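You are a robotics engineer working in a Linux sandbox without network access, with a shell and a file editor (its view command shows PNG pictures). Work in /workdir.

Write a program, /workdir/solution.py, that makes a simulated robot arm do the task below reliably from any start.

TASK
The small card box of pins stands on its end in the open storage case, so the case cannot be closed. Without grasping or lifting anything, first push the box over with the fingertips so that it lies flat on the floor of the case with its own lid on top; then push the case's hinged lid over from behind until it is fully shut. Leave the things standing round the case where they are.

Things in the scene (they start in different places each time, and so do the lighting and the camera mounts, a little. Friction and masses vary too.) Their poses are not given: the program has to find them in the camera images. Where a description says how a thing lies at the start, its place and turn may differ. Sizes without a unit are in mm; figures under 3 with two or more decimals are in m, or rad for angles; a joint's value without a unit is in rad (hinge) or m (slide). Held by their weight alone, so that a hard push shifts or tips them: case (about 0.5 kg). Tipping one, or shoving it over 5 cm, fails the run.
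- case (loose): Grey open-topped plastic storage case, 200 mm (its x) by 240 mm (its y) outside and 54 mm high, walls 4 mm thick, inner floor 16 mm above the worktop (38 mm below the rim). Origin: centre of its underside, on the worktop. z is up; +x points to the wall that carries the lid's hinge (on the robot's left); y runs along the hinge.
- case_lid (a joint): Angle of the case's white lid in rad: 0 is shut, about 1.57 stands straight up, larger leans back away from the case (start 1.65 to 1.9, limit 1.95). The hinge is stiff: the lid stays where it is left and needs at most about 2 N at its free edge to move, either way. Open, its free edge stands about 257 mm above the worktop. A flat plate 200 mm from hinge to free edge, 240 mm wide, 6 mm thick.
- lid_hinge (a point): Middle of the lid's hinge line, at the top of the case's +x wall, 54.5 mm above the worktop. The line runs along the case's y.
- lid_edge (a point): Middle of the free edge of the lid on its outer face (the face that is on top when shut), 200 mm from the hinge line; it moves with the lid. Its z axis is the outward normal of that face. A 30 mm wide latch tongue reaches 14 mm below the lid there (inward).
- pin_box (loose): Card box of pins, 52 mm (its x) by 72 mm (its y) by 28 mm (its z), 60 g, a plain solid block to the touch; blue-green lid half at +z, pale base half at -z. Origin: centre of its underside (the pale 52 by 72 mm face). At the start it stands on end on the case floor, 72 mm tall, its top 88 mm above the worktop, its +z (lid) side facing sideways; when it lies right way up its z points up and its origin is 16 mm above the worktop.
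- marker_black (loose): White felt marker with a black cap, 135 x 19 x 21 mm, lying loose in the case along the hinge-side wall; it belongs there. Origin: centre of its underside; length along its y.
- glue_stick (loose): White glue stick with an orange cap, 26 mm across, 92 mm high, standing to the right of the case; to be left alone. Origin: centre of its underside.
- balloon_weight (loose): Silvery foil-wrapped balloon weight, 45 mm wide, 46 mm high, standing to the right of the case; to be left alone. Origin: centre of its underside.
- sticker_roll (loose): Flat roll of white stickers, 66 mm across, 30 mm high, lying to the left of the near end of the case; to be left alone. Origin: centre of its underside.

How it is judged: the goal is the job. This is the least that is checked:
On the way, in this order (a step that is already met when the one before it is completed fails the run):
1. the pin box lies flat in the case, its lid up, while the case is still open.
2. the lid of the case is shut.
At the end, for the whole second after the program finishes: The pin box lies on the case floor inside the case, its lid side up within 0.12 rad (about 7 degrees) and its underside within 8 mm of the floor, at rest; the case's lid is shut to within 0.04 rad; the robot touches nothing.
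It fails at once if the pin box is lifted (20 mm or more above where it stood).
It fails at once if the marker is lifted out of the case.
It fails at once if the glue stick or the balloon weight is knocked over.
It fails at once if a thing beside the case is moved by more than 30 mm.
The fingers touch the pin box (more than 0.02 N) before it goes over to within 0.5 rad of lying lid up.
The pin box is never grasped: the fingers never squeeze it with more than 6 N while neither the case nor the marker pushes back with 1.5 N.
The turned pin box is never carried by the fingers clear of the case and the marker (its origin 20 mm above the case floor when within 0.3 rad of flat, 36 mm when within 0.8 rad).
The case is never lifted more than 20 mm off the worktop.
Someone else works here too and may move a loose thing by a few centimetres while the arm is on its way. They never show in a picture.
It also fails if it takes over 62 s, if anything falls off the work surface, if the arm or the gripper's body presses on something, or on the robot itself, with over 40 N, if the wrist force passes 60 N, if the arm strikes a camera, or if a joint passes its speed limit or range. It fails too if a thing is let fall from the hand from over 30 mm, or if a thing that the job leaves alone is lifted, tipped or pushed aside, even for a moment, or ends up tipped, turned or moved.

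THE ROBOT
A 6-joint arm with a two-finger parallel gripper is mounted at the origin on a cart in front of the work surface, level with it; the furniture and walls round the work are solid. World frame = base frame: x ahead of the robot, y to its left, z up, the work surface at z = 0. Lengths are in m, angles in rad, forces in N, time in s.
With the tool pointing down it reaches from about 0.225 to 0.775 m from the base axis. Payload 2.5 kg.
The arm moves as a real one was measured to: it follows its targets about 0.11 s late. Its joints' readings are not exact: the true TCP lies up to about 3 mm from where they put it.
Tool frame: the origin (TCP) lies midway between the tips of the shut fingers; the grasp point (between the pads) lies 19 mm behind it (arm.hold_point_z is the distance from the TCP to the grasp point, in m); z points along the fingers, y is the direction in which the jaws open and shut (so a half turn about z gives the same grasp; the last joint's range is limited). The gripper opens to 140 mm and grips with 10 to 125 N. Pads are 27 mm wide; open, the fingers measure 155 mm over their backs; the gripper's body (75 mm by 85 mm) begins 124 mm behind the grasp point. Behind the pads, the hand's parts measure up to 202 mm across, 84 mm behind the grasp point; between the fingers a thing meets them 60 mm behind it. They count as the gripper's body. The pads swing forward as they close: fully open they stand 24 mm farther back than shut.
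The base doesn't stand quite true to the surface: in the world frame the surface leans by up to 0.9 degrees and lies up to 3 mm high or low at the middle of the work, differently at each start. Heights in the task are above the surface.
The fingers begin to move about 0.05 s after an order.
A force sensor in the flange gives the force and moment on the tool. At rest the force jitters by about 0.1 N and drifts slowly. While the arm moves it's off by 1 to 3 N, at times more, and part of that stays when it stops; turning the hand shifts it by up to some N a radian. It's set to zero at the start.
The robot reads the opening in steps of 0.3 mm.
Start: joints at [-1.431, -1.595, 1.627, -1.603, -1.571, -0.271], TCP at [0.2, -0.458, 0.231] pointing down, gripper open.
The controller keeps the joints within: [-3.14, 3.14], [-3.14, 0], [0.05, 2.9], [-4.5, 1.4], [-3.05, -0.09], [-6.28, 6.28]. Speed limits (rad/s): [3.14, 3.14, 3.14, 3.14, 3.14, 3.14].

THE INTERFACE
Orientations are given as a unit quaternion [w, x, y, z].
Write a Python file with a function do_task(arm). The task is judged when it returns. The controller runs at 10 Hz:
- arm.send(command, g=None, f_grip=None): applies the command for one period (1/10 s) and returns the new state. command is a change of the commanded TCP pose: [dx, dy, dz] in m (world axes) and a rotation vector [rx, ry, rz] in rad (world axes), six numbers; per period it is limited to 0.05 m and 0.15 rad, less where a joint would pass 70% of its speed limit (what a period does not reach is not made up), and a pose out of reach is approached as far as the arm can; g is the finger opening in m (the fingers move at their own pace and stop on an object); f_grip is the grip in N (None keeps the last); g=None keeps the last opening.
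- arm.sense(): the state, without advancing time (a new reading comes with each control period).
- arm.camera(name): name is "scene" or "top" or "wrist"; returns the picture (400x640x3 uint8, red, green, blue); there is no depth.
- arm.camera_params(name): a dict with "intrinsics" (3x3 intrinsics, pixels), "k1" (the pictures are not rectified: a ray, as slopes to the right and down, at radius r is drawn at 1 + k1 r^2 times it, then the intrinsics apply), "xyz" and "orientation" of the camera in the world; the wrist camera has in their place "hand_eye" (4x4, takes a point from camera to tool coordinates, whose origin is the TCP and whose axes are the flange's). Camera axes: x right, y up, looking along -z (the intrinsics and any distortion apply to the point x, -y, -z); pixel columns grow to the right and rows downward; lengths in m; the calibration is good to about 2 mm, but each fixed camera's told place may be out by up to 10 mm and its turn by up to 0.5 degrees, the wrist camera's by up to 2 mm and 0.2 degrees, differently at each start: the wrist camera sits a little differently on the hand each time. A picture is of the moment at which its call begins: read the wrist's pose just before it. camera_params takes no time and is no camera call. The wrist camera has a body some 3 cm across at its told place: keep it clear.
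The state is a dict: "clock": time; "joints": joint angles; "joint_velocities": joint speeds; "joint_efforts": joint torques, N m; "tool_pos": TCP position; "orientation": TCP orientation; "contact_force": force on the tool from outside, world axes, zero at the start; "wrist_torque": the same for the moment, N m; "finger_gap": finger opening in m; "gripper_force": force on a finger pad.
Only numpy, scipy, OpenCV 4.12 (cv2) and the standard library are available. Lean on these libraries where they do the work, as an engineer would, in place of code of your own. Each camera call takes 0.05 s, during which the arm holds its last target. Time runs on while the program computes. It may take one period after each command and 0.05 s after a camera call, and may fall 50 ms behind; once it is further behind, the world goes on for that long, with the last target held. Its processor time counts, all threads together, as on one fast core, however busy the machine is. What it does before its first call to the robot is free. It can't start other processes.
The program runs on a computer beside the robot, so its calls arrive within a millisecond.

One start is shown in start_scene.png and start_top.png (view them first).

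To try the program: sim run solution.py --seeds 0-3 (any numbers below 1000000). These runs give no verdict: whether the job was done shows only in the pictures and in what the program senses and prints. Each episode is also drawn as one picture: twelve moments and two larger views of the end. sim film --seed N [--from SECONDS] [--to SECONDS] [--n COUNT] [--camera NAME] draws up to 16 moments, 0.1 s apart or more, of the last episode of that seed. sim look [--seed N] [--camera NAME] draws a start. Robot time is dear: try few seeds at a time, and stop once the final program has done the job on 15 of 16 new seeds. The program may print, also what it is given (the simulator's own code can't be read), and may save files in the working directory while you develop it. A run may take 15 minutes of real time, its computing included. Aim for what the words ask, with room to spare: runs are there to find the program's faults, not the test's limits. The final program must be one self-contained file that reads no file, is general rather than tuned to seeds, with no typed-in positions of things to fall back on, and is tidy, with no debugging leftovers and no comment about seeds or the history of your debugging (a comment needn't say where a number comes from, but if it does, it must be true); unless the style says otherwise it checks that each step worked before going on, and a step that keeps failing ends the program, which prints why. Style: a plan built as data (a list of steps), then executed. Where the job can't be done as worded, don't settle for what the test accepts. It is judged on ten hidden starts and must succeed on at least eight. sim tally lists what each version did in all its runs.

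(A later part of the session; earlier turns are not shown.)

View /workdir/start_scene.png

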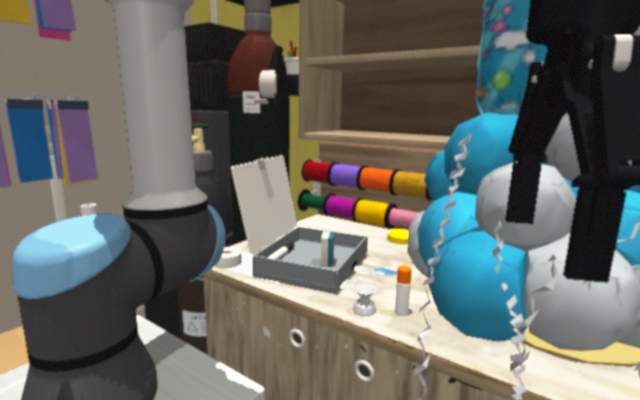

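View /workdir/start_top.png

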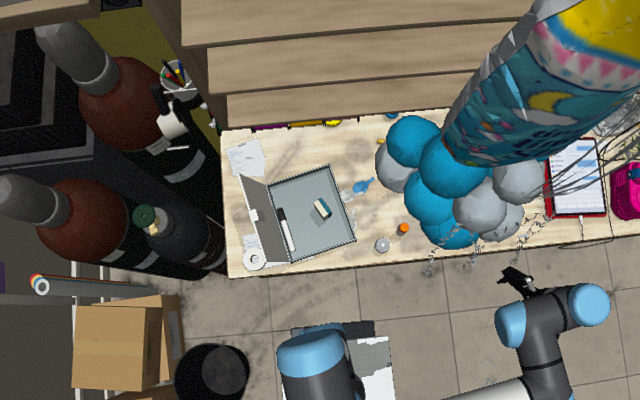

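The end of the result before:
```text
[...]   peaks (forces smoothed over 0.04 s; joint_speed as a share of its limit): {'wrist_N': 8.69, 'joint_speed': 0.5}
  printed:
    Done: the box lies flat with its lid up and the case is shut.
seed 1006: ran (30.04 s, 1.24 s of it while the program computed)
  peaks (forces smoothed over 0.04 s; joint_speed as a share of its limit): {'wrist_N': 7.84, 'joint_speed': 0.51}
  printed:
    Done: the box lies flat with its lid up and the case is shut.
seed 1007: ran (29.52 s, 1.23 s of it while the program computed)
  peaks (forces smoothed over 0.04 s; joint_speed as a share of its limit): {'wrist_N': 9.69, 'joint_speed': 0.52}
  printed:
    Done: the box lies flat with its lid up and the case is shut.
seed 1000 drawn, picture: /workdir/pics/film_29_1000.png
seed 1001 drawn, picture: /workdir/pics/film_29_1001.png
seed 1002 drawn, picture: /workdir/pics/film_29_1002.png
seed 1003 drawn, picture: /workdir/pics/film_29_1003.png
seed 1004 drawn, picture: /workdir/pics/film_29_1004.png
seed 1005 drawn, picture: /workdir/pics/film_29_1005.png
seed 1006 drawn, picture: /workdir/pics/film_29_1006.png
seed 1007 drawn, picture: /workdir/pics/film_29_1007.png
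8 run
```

```bash
cd /workdir; cat > dev/fin.py <<'E'
import sys,glob,subprocess,cv2,numpy as np
rows=[]
for s in sys.argv[1:]:
    F=cv2.imread(sorted(glob.glob(f'pics/film_*_{s}.png'),key=lambda f:int(f.split('_')[1]))[0])
    def frame(t,cam):
        o=subprocess.run(f'sim film --seed {s} --from {t} --to {t+.1} --n 1 --camera {cam}',shell=True,capture_output=True,text=True).stdout
        im=cv2.imread([w for w in o.split() if w.endswith('.png')][-1])
        if s==sys.argv[1]:print(o.strip(),im.shape)
        return im
    a,b=frame(4.0,'wrist'),frame(12.2,'wrist')
    R=lambda im:cv2.resize(im,(384,240),interpolation=cv2.INTER_CUBIC)
    rows.append(cv2.putText(np.hstack([R(a),R(b),R(F[675:,:600]),R(F[85:200,70:230]),R(F[535:650,970:1130])]),s,(5,20),0,.6,(0,0,255),2))
cv2.imwrite('dev/m.png',np.vstack(rows))
E
python3 dev/fin.py $(seq 1000 1007)
```

View /workdir/dev/m.png

```text
picture: /workdir/pics/part_0_1000.png (450, 1200, 3)
picture: /workdir/pics/part_1_1000.png (450, 1200, 3)
```

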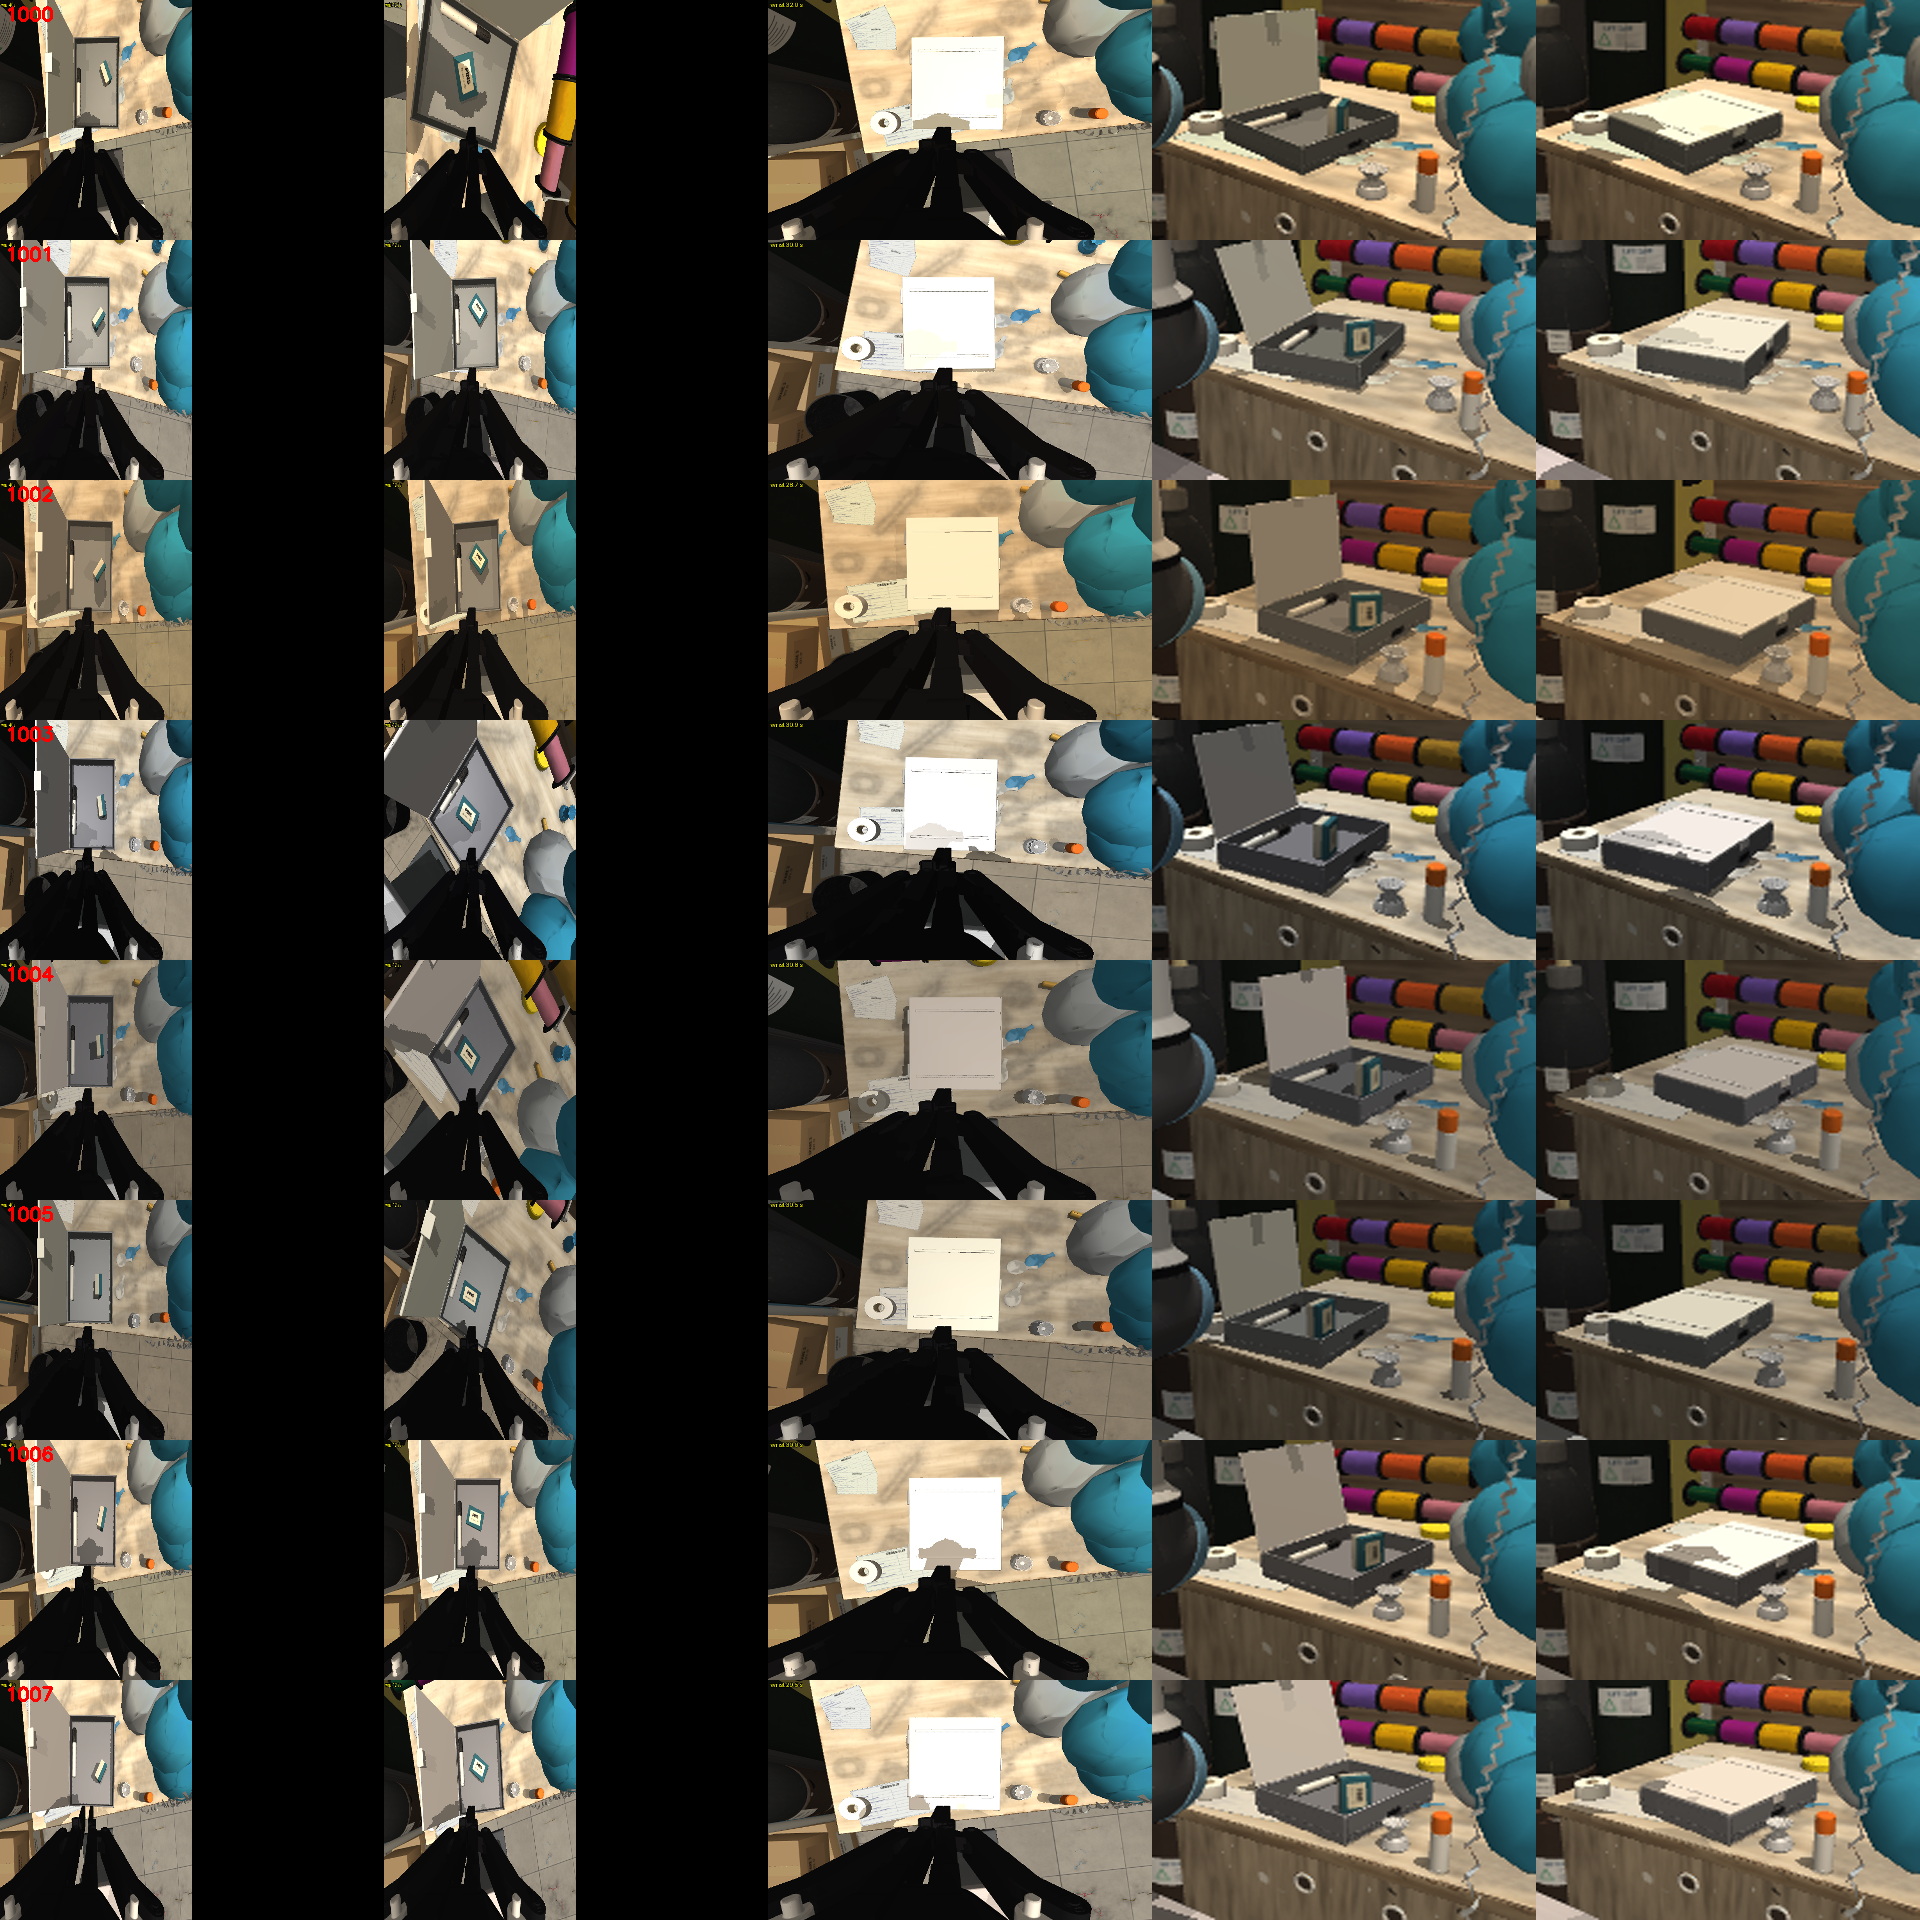

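```bash
cd /workdir; sim run solution.py --seeds 1008-1015 | tee dev/final2.txt | grep -v drawn; sed -i 's/        return im$/        return im[:375,:600]/; s/12\.2/12.8/' dev/fin.py; python3 dev/fin.py $(seq 1008 1015); sim tally
```

View /workdir/dev/m.png

```text
seed 1008: ran (28.99 s, 1.29 s of it while the program computed)
  peaks (forces smoothed over 0.04 s; joint_speed as a share of its limit): {'wrist_N': 11.08, 'joint_speed': 0.51}
  printed:
    Done: the box lies flat with its lid up and the case is shut.
seed 1009: ran (36.18 s, 1.62 s of it while the program computed)
  peaks (forces smoothed over 0.04 s; joint_speed as a share of its limit): {'wrist_N': 9.0, 'joint_speed': 0.52}
  printed:
    Trying again to reach behind the lid: the lid does not seem to be where it was.
    Done: the box lies flat with its lid up and the case is shut.
seed 1010: ran (30.35 s, 1.25 s of it while the program computed)
  peaks (forces smoothed over 0.04 s; joint_speed as a share of its limit): {'wrist_N': 8.83, 'joint_speed': 0.52}
  printed:
    Done: the box lies flat with its lid up and the case is shut.
seed 1011: ran (32.61 s, 1.21 s of it while the program computed)
  peaks (forces smoothed over 0.04 s; joint_speed as a share of its limit): {'wrist_N': 6.95, 'joint_speed': 0.49}
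  printed:
    Done: the box lies flat with its lid up and the case is shut.
seed 1012: ran (28.82 s, 1.23 s of it while the program computed)
  peaks (forces smoothed over 0.04 s; joint_speed as a share of its limit): {'wrist_N': 8.41, 'joint_speed': 0.55}
  printed:
    Done: the box lies flat with its lid up and the case is shut.
seed 1013: ran (31.43 s, 1.23 s of it while the program computed)
  peaks (forces smoothed over 0.04 s; joint_speed as a share of its limit): {'wrist_N': 8.82, 'joint_speed': 0.52}
  printed:
    Done: the box lies flat with its lid up and the case is shut.
seed 1014: ran (31.71 s, 1.31 s of it while the program computed)
  peaks (forces smoothed over 0.04 s; joint_speed as a share of its limit): {'wrist_N': 8.55, 'joint_speed': 0.53}
  printed:
    Done: the box lies flat with its lid up and the case is shut.
seed 1015: ran (32.1 s, 1.3 s of it while the program computed)
  peaks (forces smoothed over 0.04 s; joint_speed as a share of its limit): {'wrist_N': 10.22, 'joint_speed': 0.5}
  printed:
    Done: the box lies flat with its lid up and the case is shut.
8 run
picture: /workdir/pics/part_16_1008.png (450, 1200, 3)
picture: /workdir/pics/part_17_1008.png (450, 1200, 3)
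versions 1-9: 10 runs
version 10, dev/rec.py: 1 runs, on seeds 8; peak wrist force 10 N, highest fall 11 mm, largest shift of a thing to be left alone 0 mm
version 11, dev/rec.py: 1 runs, on seeds 20; peak wrist force 9 N, highest fall 7 mm, largest shift of a thing to be left alone 0 mm
version 12, dev/rec.py: 1 runs, on seeds 6; peak wrist force 7 N, highest fall 7 mm, largest shift of a thing to be left alone 0 mm
version 13, dev/rec.py: 1 runs, on seeds 11; peak wrist force 11 N, highest fall 7 mm, largest shift of a thing to be left alone 0 mm
version 14, dev/rec.py: 1 runs, on seeds 35; peak wrist force 10 N, highest fall 8 mm, largest shift of a thing to be left alone 0 mm
version 15, dev/rec.py: 1 runs, on seeds 23; peak wrist force 10 N, highest fall 8 mm, largest shift of a thing to be left alone 0 mm
version 16, dev/rec.py: 1 runs, on seeds 13; peak wrist force 12 N, highest fall 7 mm, largest shift of a thing to be left alone 0 mm
version 17, dev/rec.py: 1 runs, on seeds 3; peak wrist force 11 N, highest fall 8 mm, largest shift of a thing to be left alone 0 mm
version 18, dev/rec.py: 1 runs, on seeds 13; peak wrist force 9 N, highest fall 12 mm, largest shift of a thing to be left alone 0 mm
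version 19, dev/rec.py: 1 runs, on seeds 6; peak wrist force 8 N, highest fall 9 mm, largest shift of a thing to be left alone 0 mm
version 20, dev/rec.py: 1 runs, on seeds 28; peak wrist force 8 N, highest fall 10 mm, largest shift of a thing to be left alone 0 mm
version 21, solution.py as it stands: 16 runs, on seeds 1000-1015; peak wrist force 12 N, highest fall 11 mm, largest shift of a thing to be left alone 0 mm
```

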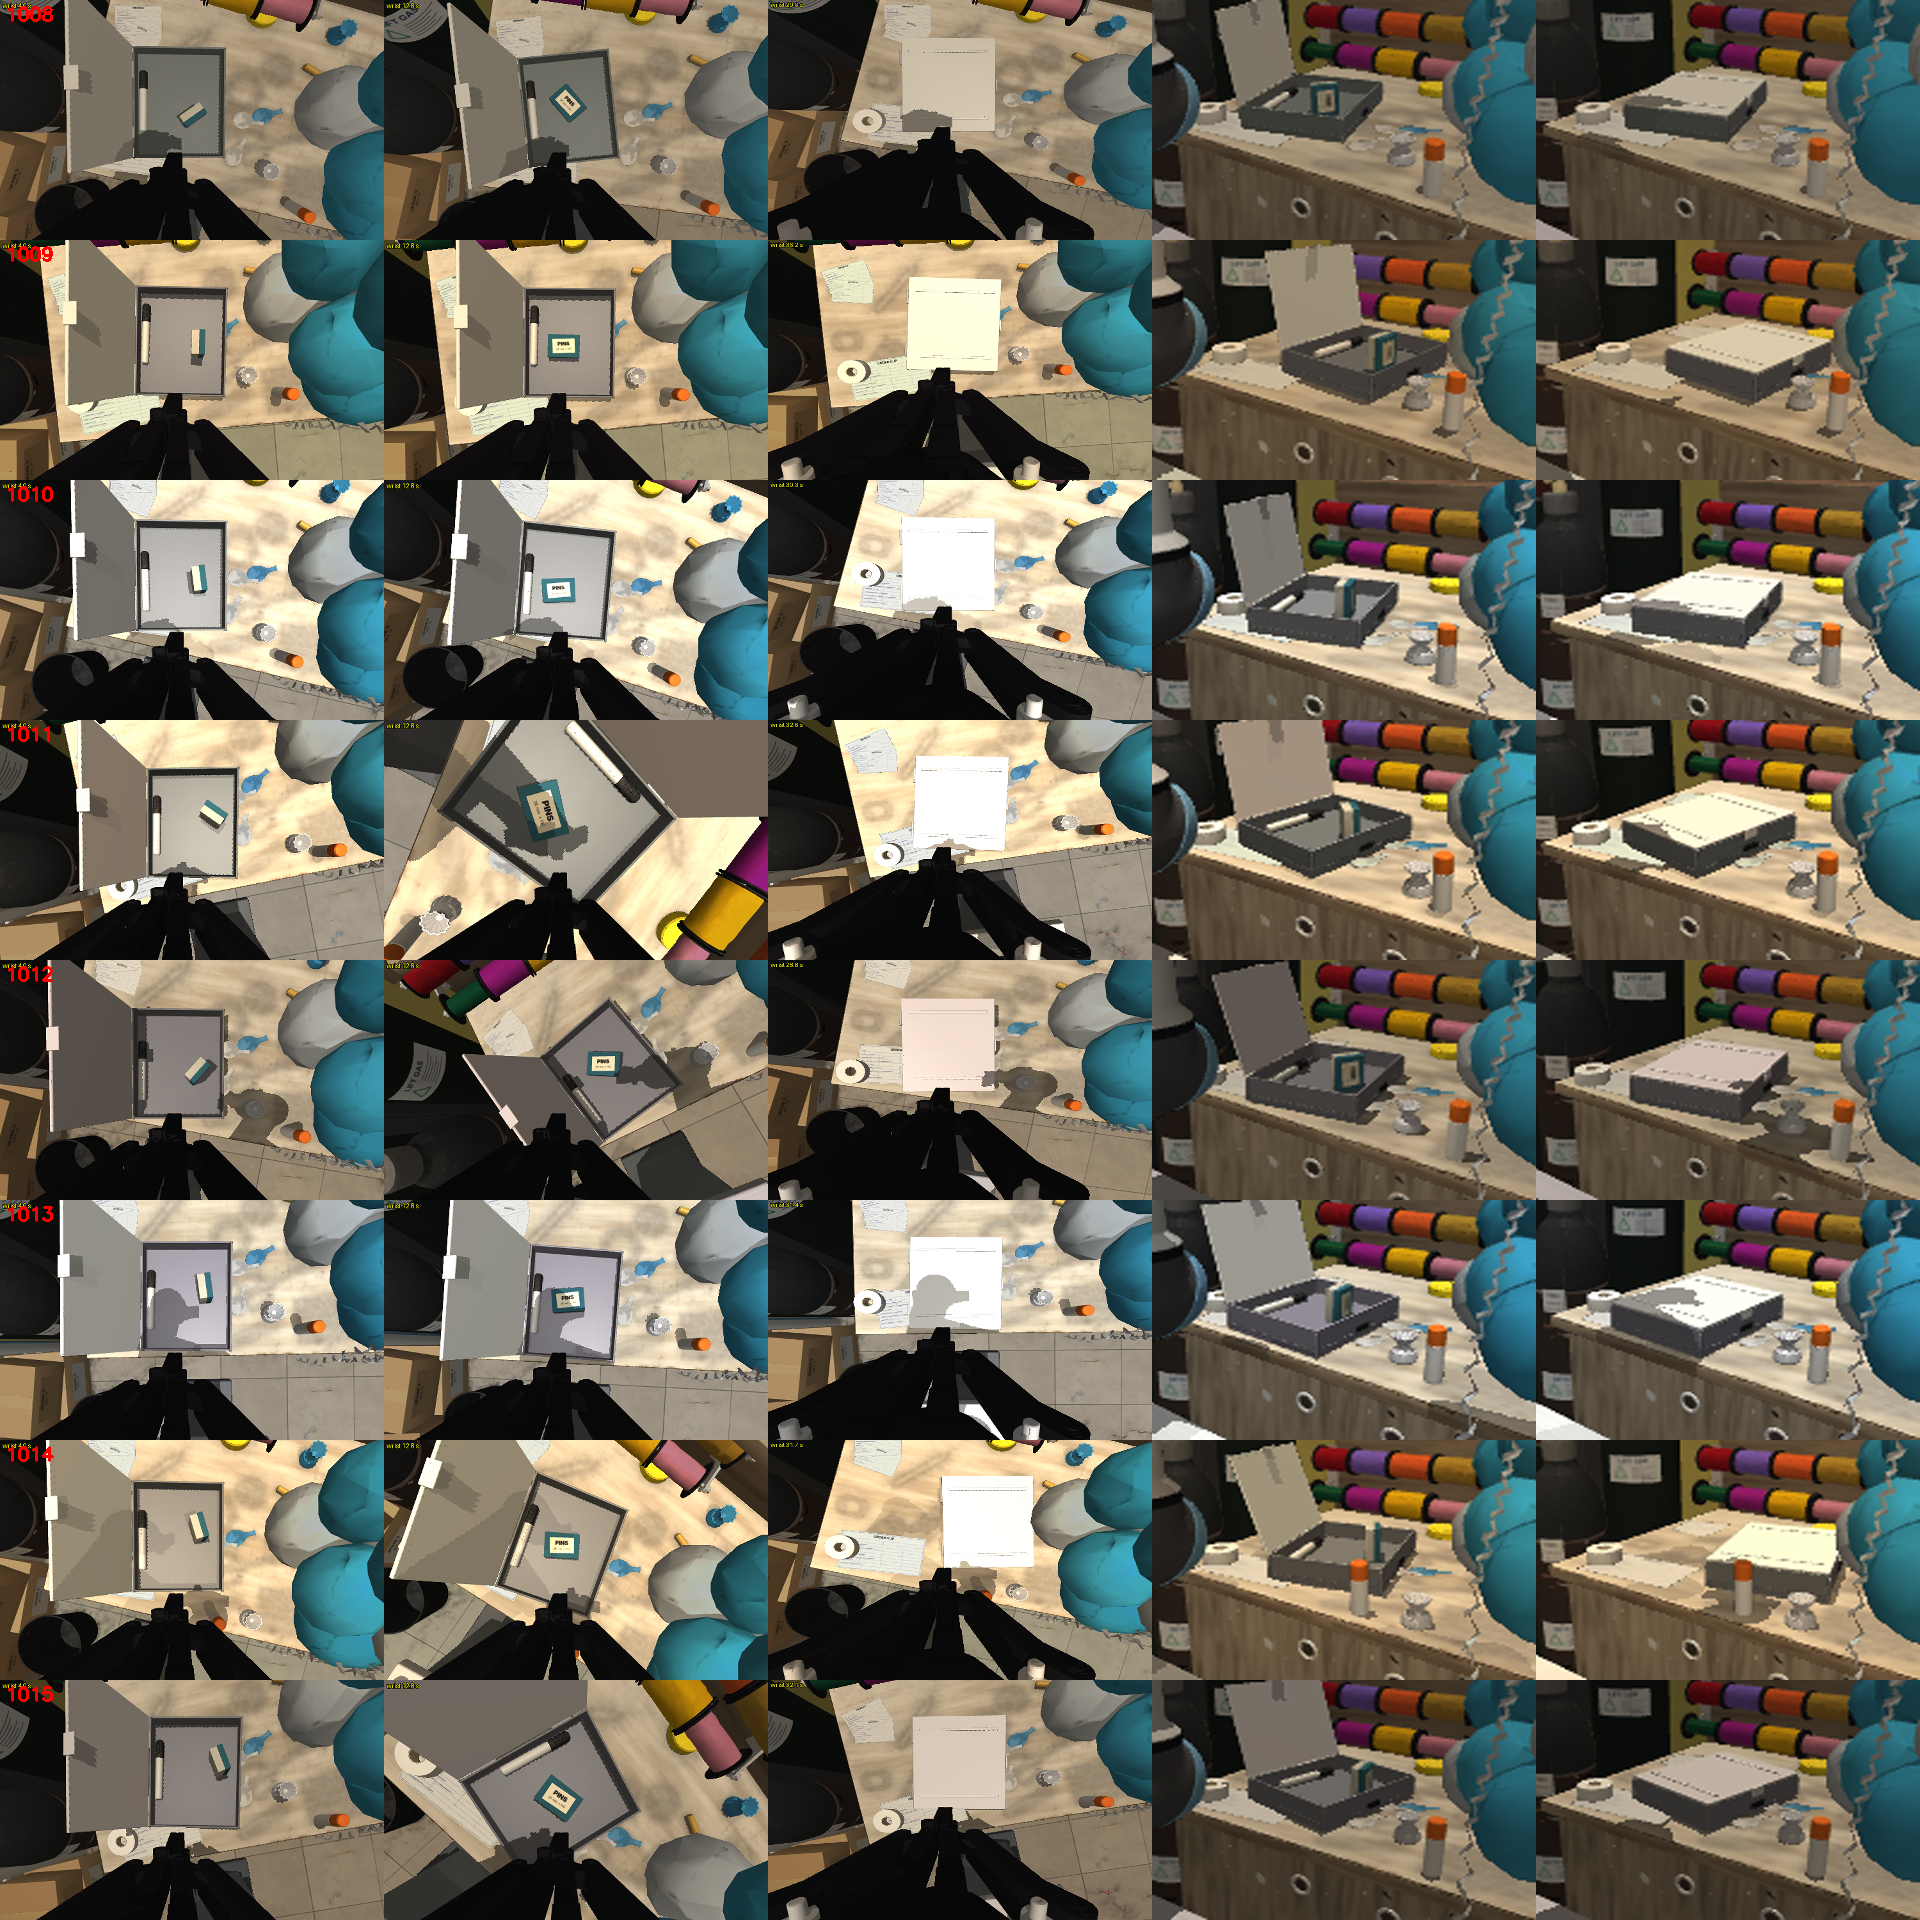

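```bash
cd /workdir; f=$(sim film --seed 1014 --from 18 --to 25.5 --n 16 --camera wrist | awk '{print $2}'); cp $f dev/a.png;  f=$(sim film --seed 1014 --from 18 --to 25.5 --n 16 --camera scene | awk '{print $2}'); cp $f dev/b.png
```

View /workdir/dev/a.png

View /workdir/dev/b.png

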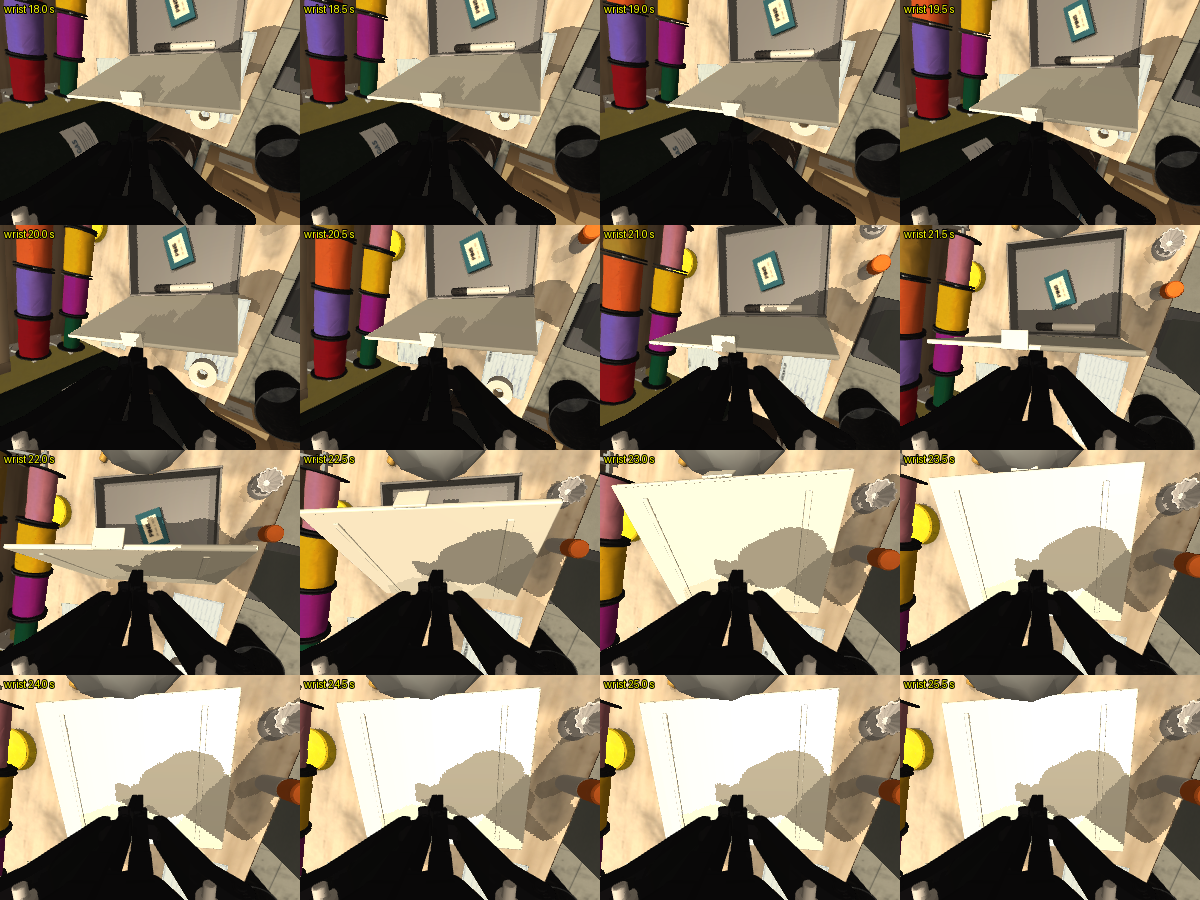

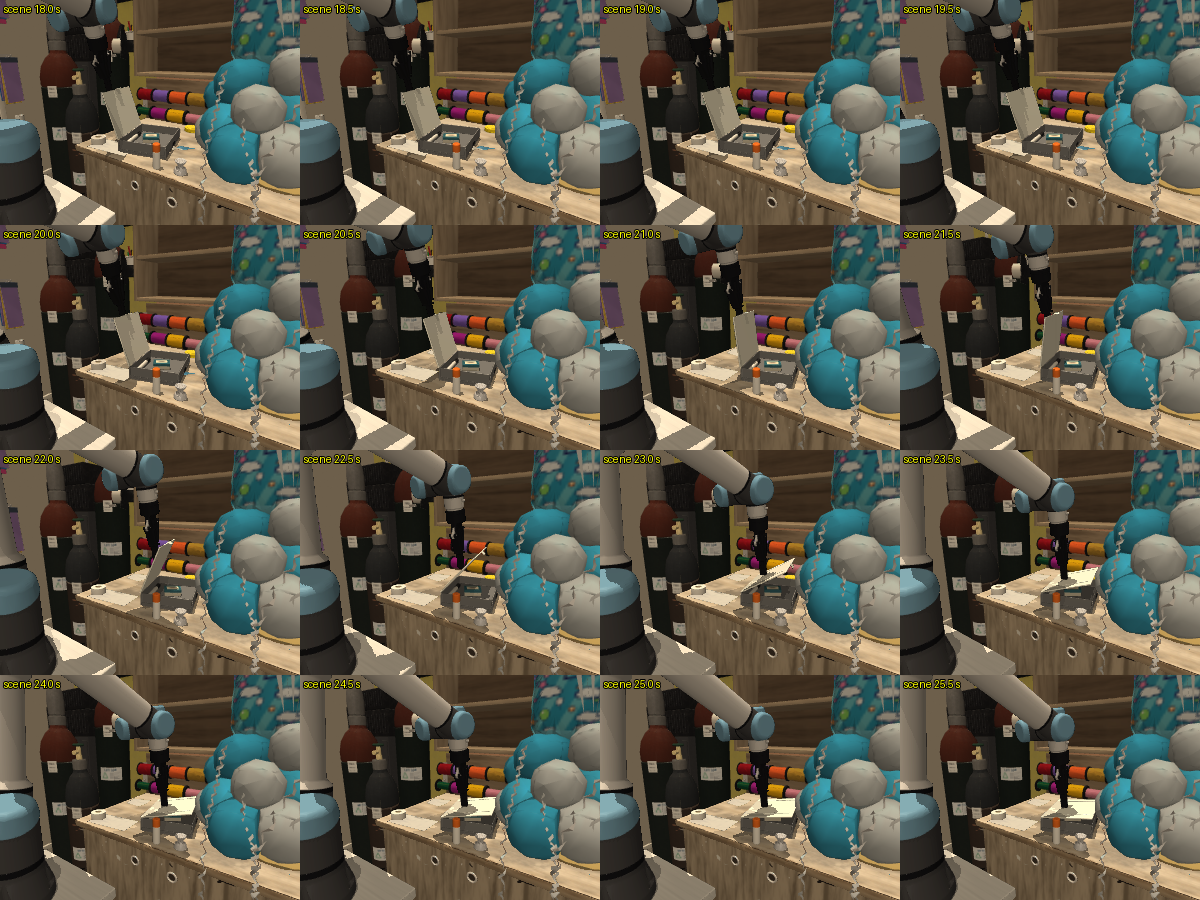

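```bash
cd /workdir; cp solution.py dev/v21.py; (cat solution.py; cat <<'E'

def do_task(arm):
    job=Job(Robot(arm));r=job.robot
    locate_case(job);swing_to_case(job);survey_lid(job);c=job.case;X=heading(c.yaw);print(c,job.lid_angle)
    job.lid_confirmed=True;reach_behind_lid(job)
    r.move(r.pose-[0,0,.008,0,0],speed=.03)
    def F():
        o=[]
        for _ in range(3): r.command(r.pose);o.append(r.force())
        return np.mean(o,0)
    g=c.to_world(level_grid(np.arange(-.02,.1,.001),np.arange(-.1,.1,.001),.03))
    def plan(): return r.look().colours(g)[...,1]
    ref=plan()[85:116,10:-10];z=F();p0=r.pose.copy()
    def step(dx,dz,name):
        fs=[];n=6
        for _ in range(n): r.command(r.pose+np.r_[(-dx*X+dz*UP)/n,0,0]);fs.append(r.force())
        r.command(r.pose);f=F()
        m=cv2.matchTemplate(plan(),ref,cv2.TM_CCOEFF_NORMED);k=np.unravel_index(m.argmax(),m.shape)
        print(name,'tip',(c.axes@(r.pose-p0)[:3]*1e3).round()[[0,2]],'case dx',k[0]-85,round(float(m.max()),2),'moving',(c.axes@(np.mean(fs[2:],0)-z)).round(1),'rest',(c.axes@(f-z)).round(1))
    step(.010,0,'free');step(.010,0,'free')
    for _ in range(3):step(.006,0,'level')
    step(-.002,0,'release');step(.002,0,'back')
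    for _ in range(2):step(.006,-.003,'down')
    step(-.002,0,'release');step(.002,0,'back')
    for _ in range(3):step(.006,.004,'up')
    step(-.002,0,'release');step(.002,0,'back')
    for _ in range(2):step(.006,0,'level')
    for _ in range(8):step(.008,-.0012,'creep')
    step(-.003,0,'release')
E
) > dev/exp.py; sim run dev/exp.py --seeds 1014
```

```text
seed 1014: ran (38.54 s, 0.64 s of it while the program computed)
  peaks (forces smoothed over 0.04 s; joint_speed as a share of its limit): {'wrist_N': 2.41, 'joint_speed': 0.54}
  printed:
    Frame(x=np.float64(0.5515591337927925), y=np.float64(0.006632382001968593), yaw=np.float64(1.8069818665894162)) 1.8827963267948968
    free tip [-10.   0.] case dx 0 0.97 moving [ 0.1 -0.  -0.5] rest [ 0.2 -0.1 -0.2]
    free tip [-20.   0.] case dx 0 0.94 moving [ 0.7  0.2 -0.2] rest [ 1.6 -0.2  0.3]
    level tip [-26.   0.] case dx -6 0.96 moving [ 1.8 -0.2  0.9] rest [ 2.  -0.   0.9]
    level tip [-32.   0.] case dx -12 0.96 moving [ 1.4 -0.2  1. ] rest [ 1.9 -0.   1.3]
    level tip [-38.   0.] case dx -18 0.97 moving [ 1.9 -0.   1.1] rest [2.  0.2 1. ]
    release tip [-36.   0.] case dx -18 0.97 moving [ 0.3  0.2 -0.2] rest [ 0.4  0.2 -0.3]
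    back tip [-38.   0.] case dx -18 0.97 moving [ 0.2  0.  -0.1] rest [ 1.1 -0.4 -0.1]
    down tip [-44.  -3.] case dx -24 0.97 moving [ 2.  -0.1  1.3] rest [2.1 0.4 1.6]
    down tip [-50.  -6.] case dx -30 0.97 moving [ 2.2 -0.1  1.4] rest [ 2.3 -0.4  1.8]
    release tip [-48.  -6.] case dx -29 0.98 moving [ 0.7 -0.2  0.2] rest [ 0.3 -0.   0.2]
    back tip [-50.  -6.] case dx -29 0.97 moving [ 0.3 -0.3 -0. ] rest [ 1.4 -0.2 -0.1]
    up tip [-56.  -2.] case dx -29 0.95 moving [ 1.5 -0.2 -1.1] rest [ 1.7 -0.2 -0.3]
    up tip [-62.   2.] case dx -29 0.93 moving [ 1.3  0.1 -1. ] rest [ 1.2 -0.3 -1.1]
    up tip [-68.   6.] case dx -29 0.92 moving [ 1.3 -0.  -0.9] rest [ 0.9 -0.5 -1.1]
    release tip [-66.   6.] case dx -29 0.92 moving [ 0.4 -0.3  0.3] rest [-0.1 -0.1  0.5]
    back tip [-68.   6.] case dx -29 0.92 moving [ 0.4 -0.2  0. ] rest [ 1.3 -0.   0.2]
    level tip [-74.   6.] case dx -30 0.9 moving [ 2.1 -0.2  1.1] rest [ 1.5 -0.3  1.5]
    level tip [-80.   6.] case dx -30 0.88 moving [ 1.5 -0.2  0.7] rest [ 1.8 -0.2  1.2]
    creep tip [-88.   5.] case dx -30 0.86 moving [ 1.6 -0.1  1.4] rest [ 1.7 -0.2  1.1]
    creep tip [-96.   4.] case dx -30 0.86 moving [1.8 0.1 1.2] rest [ 1.9 -0.2  1.2]
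    creep tip [-104.    2.] case dx -30 0.89 moving [ 1.5 -0.2  1.2] rest [ 1.3 -0.   1.3]
    creep tip [-112.    1.] case dx -30 0.93 moving [ 1.2 -0.1  1.5] rest [1.7 0.2 0.8]
    creep tip [-120.    0.] case dx -30 0.94 moving [ 1.7 -0.1  1.4] rest [ 2.1 -0.   1.5]
    creep tip [-128.   -1.] case dx -30 0.94 moving [ 1.4 -0.2  1.1] rest [ 1.7 -0.2  1.3]
    creep tip [-136.   -2.] case dx -30 0.95 moving [ 1.9 -0.4  1.3] rest [ 1.8 -1.   1.4]
    creep tip [-144.   -4.] case dx -30 0.94 moving [ 1.3 -0.5  1.6] rest [ 1.1 -0.3  1.1]
    release tip [-141.   -4.] case dx -30 0.94 moving [ 0.3 -0.2  0.3] rest [ 0.8 -0.1  0.1]
seed 1014 drawn, picture: /workdir/pics/film_38_1014.png
1 run
```

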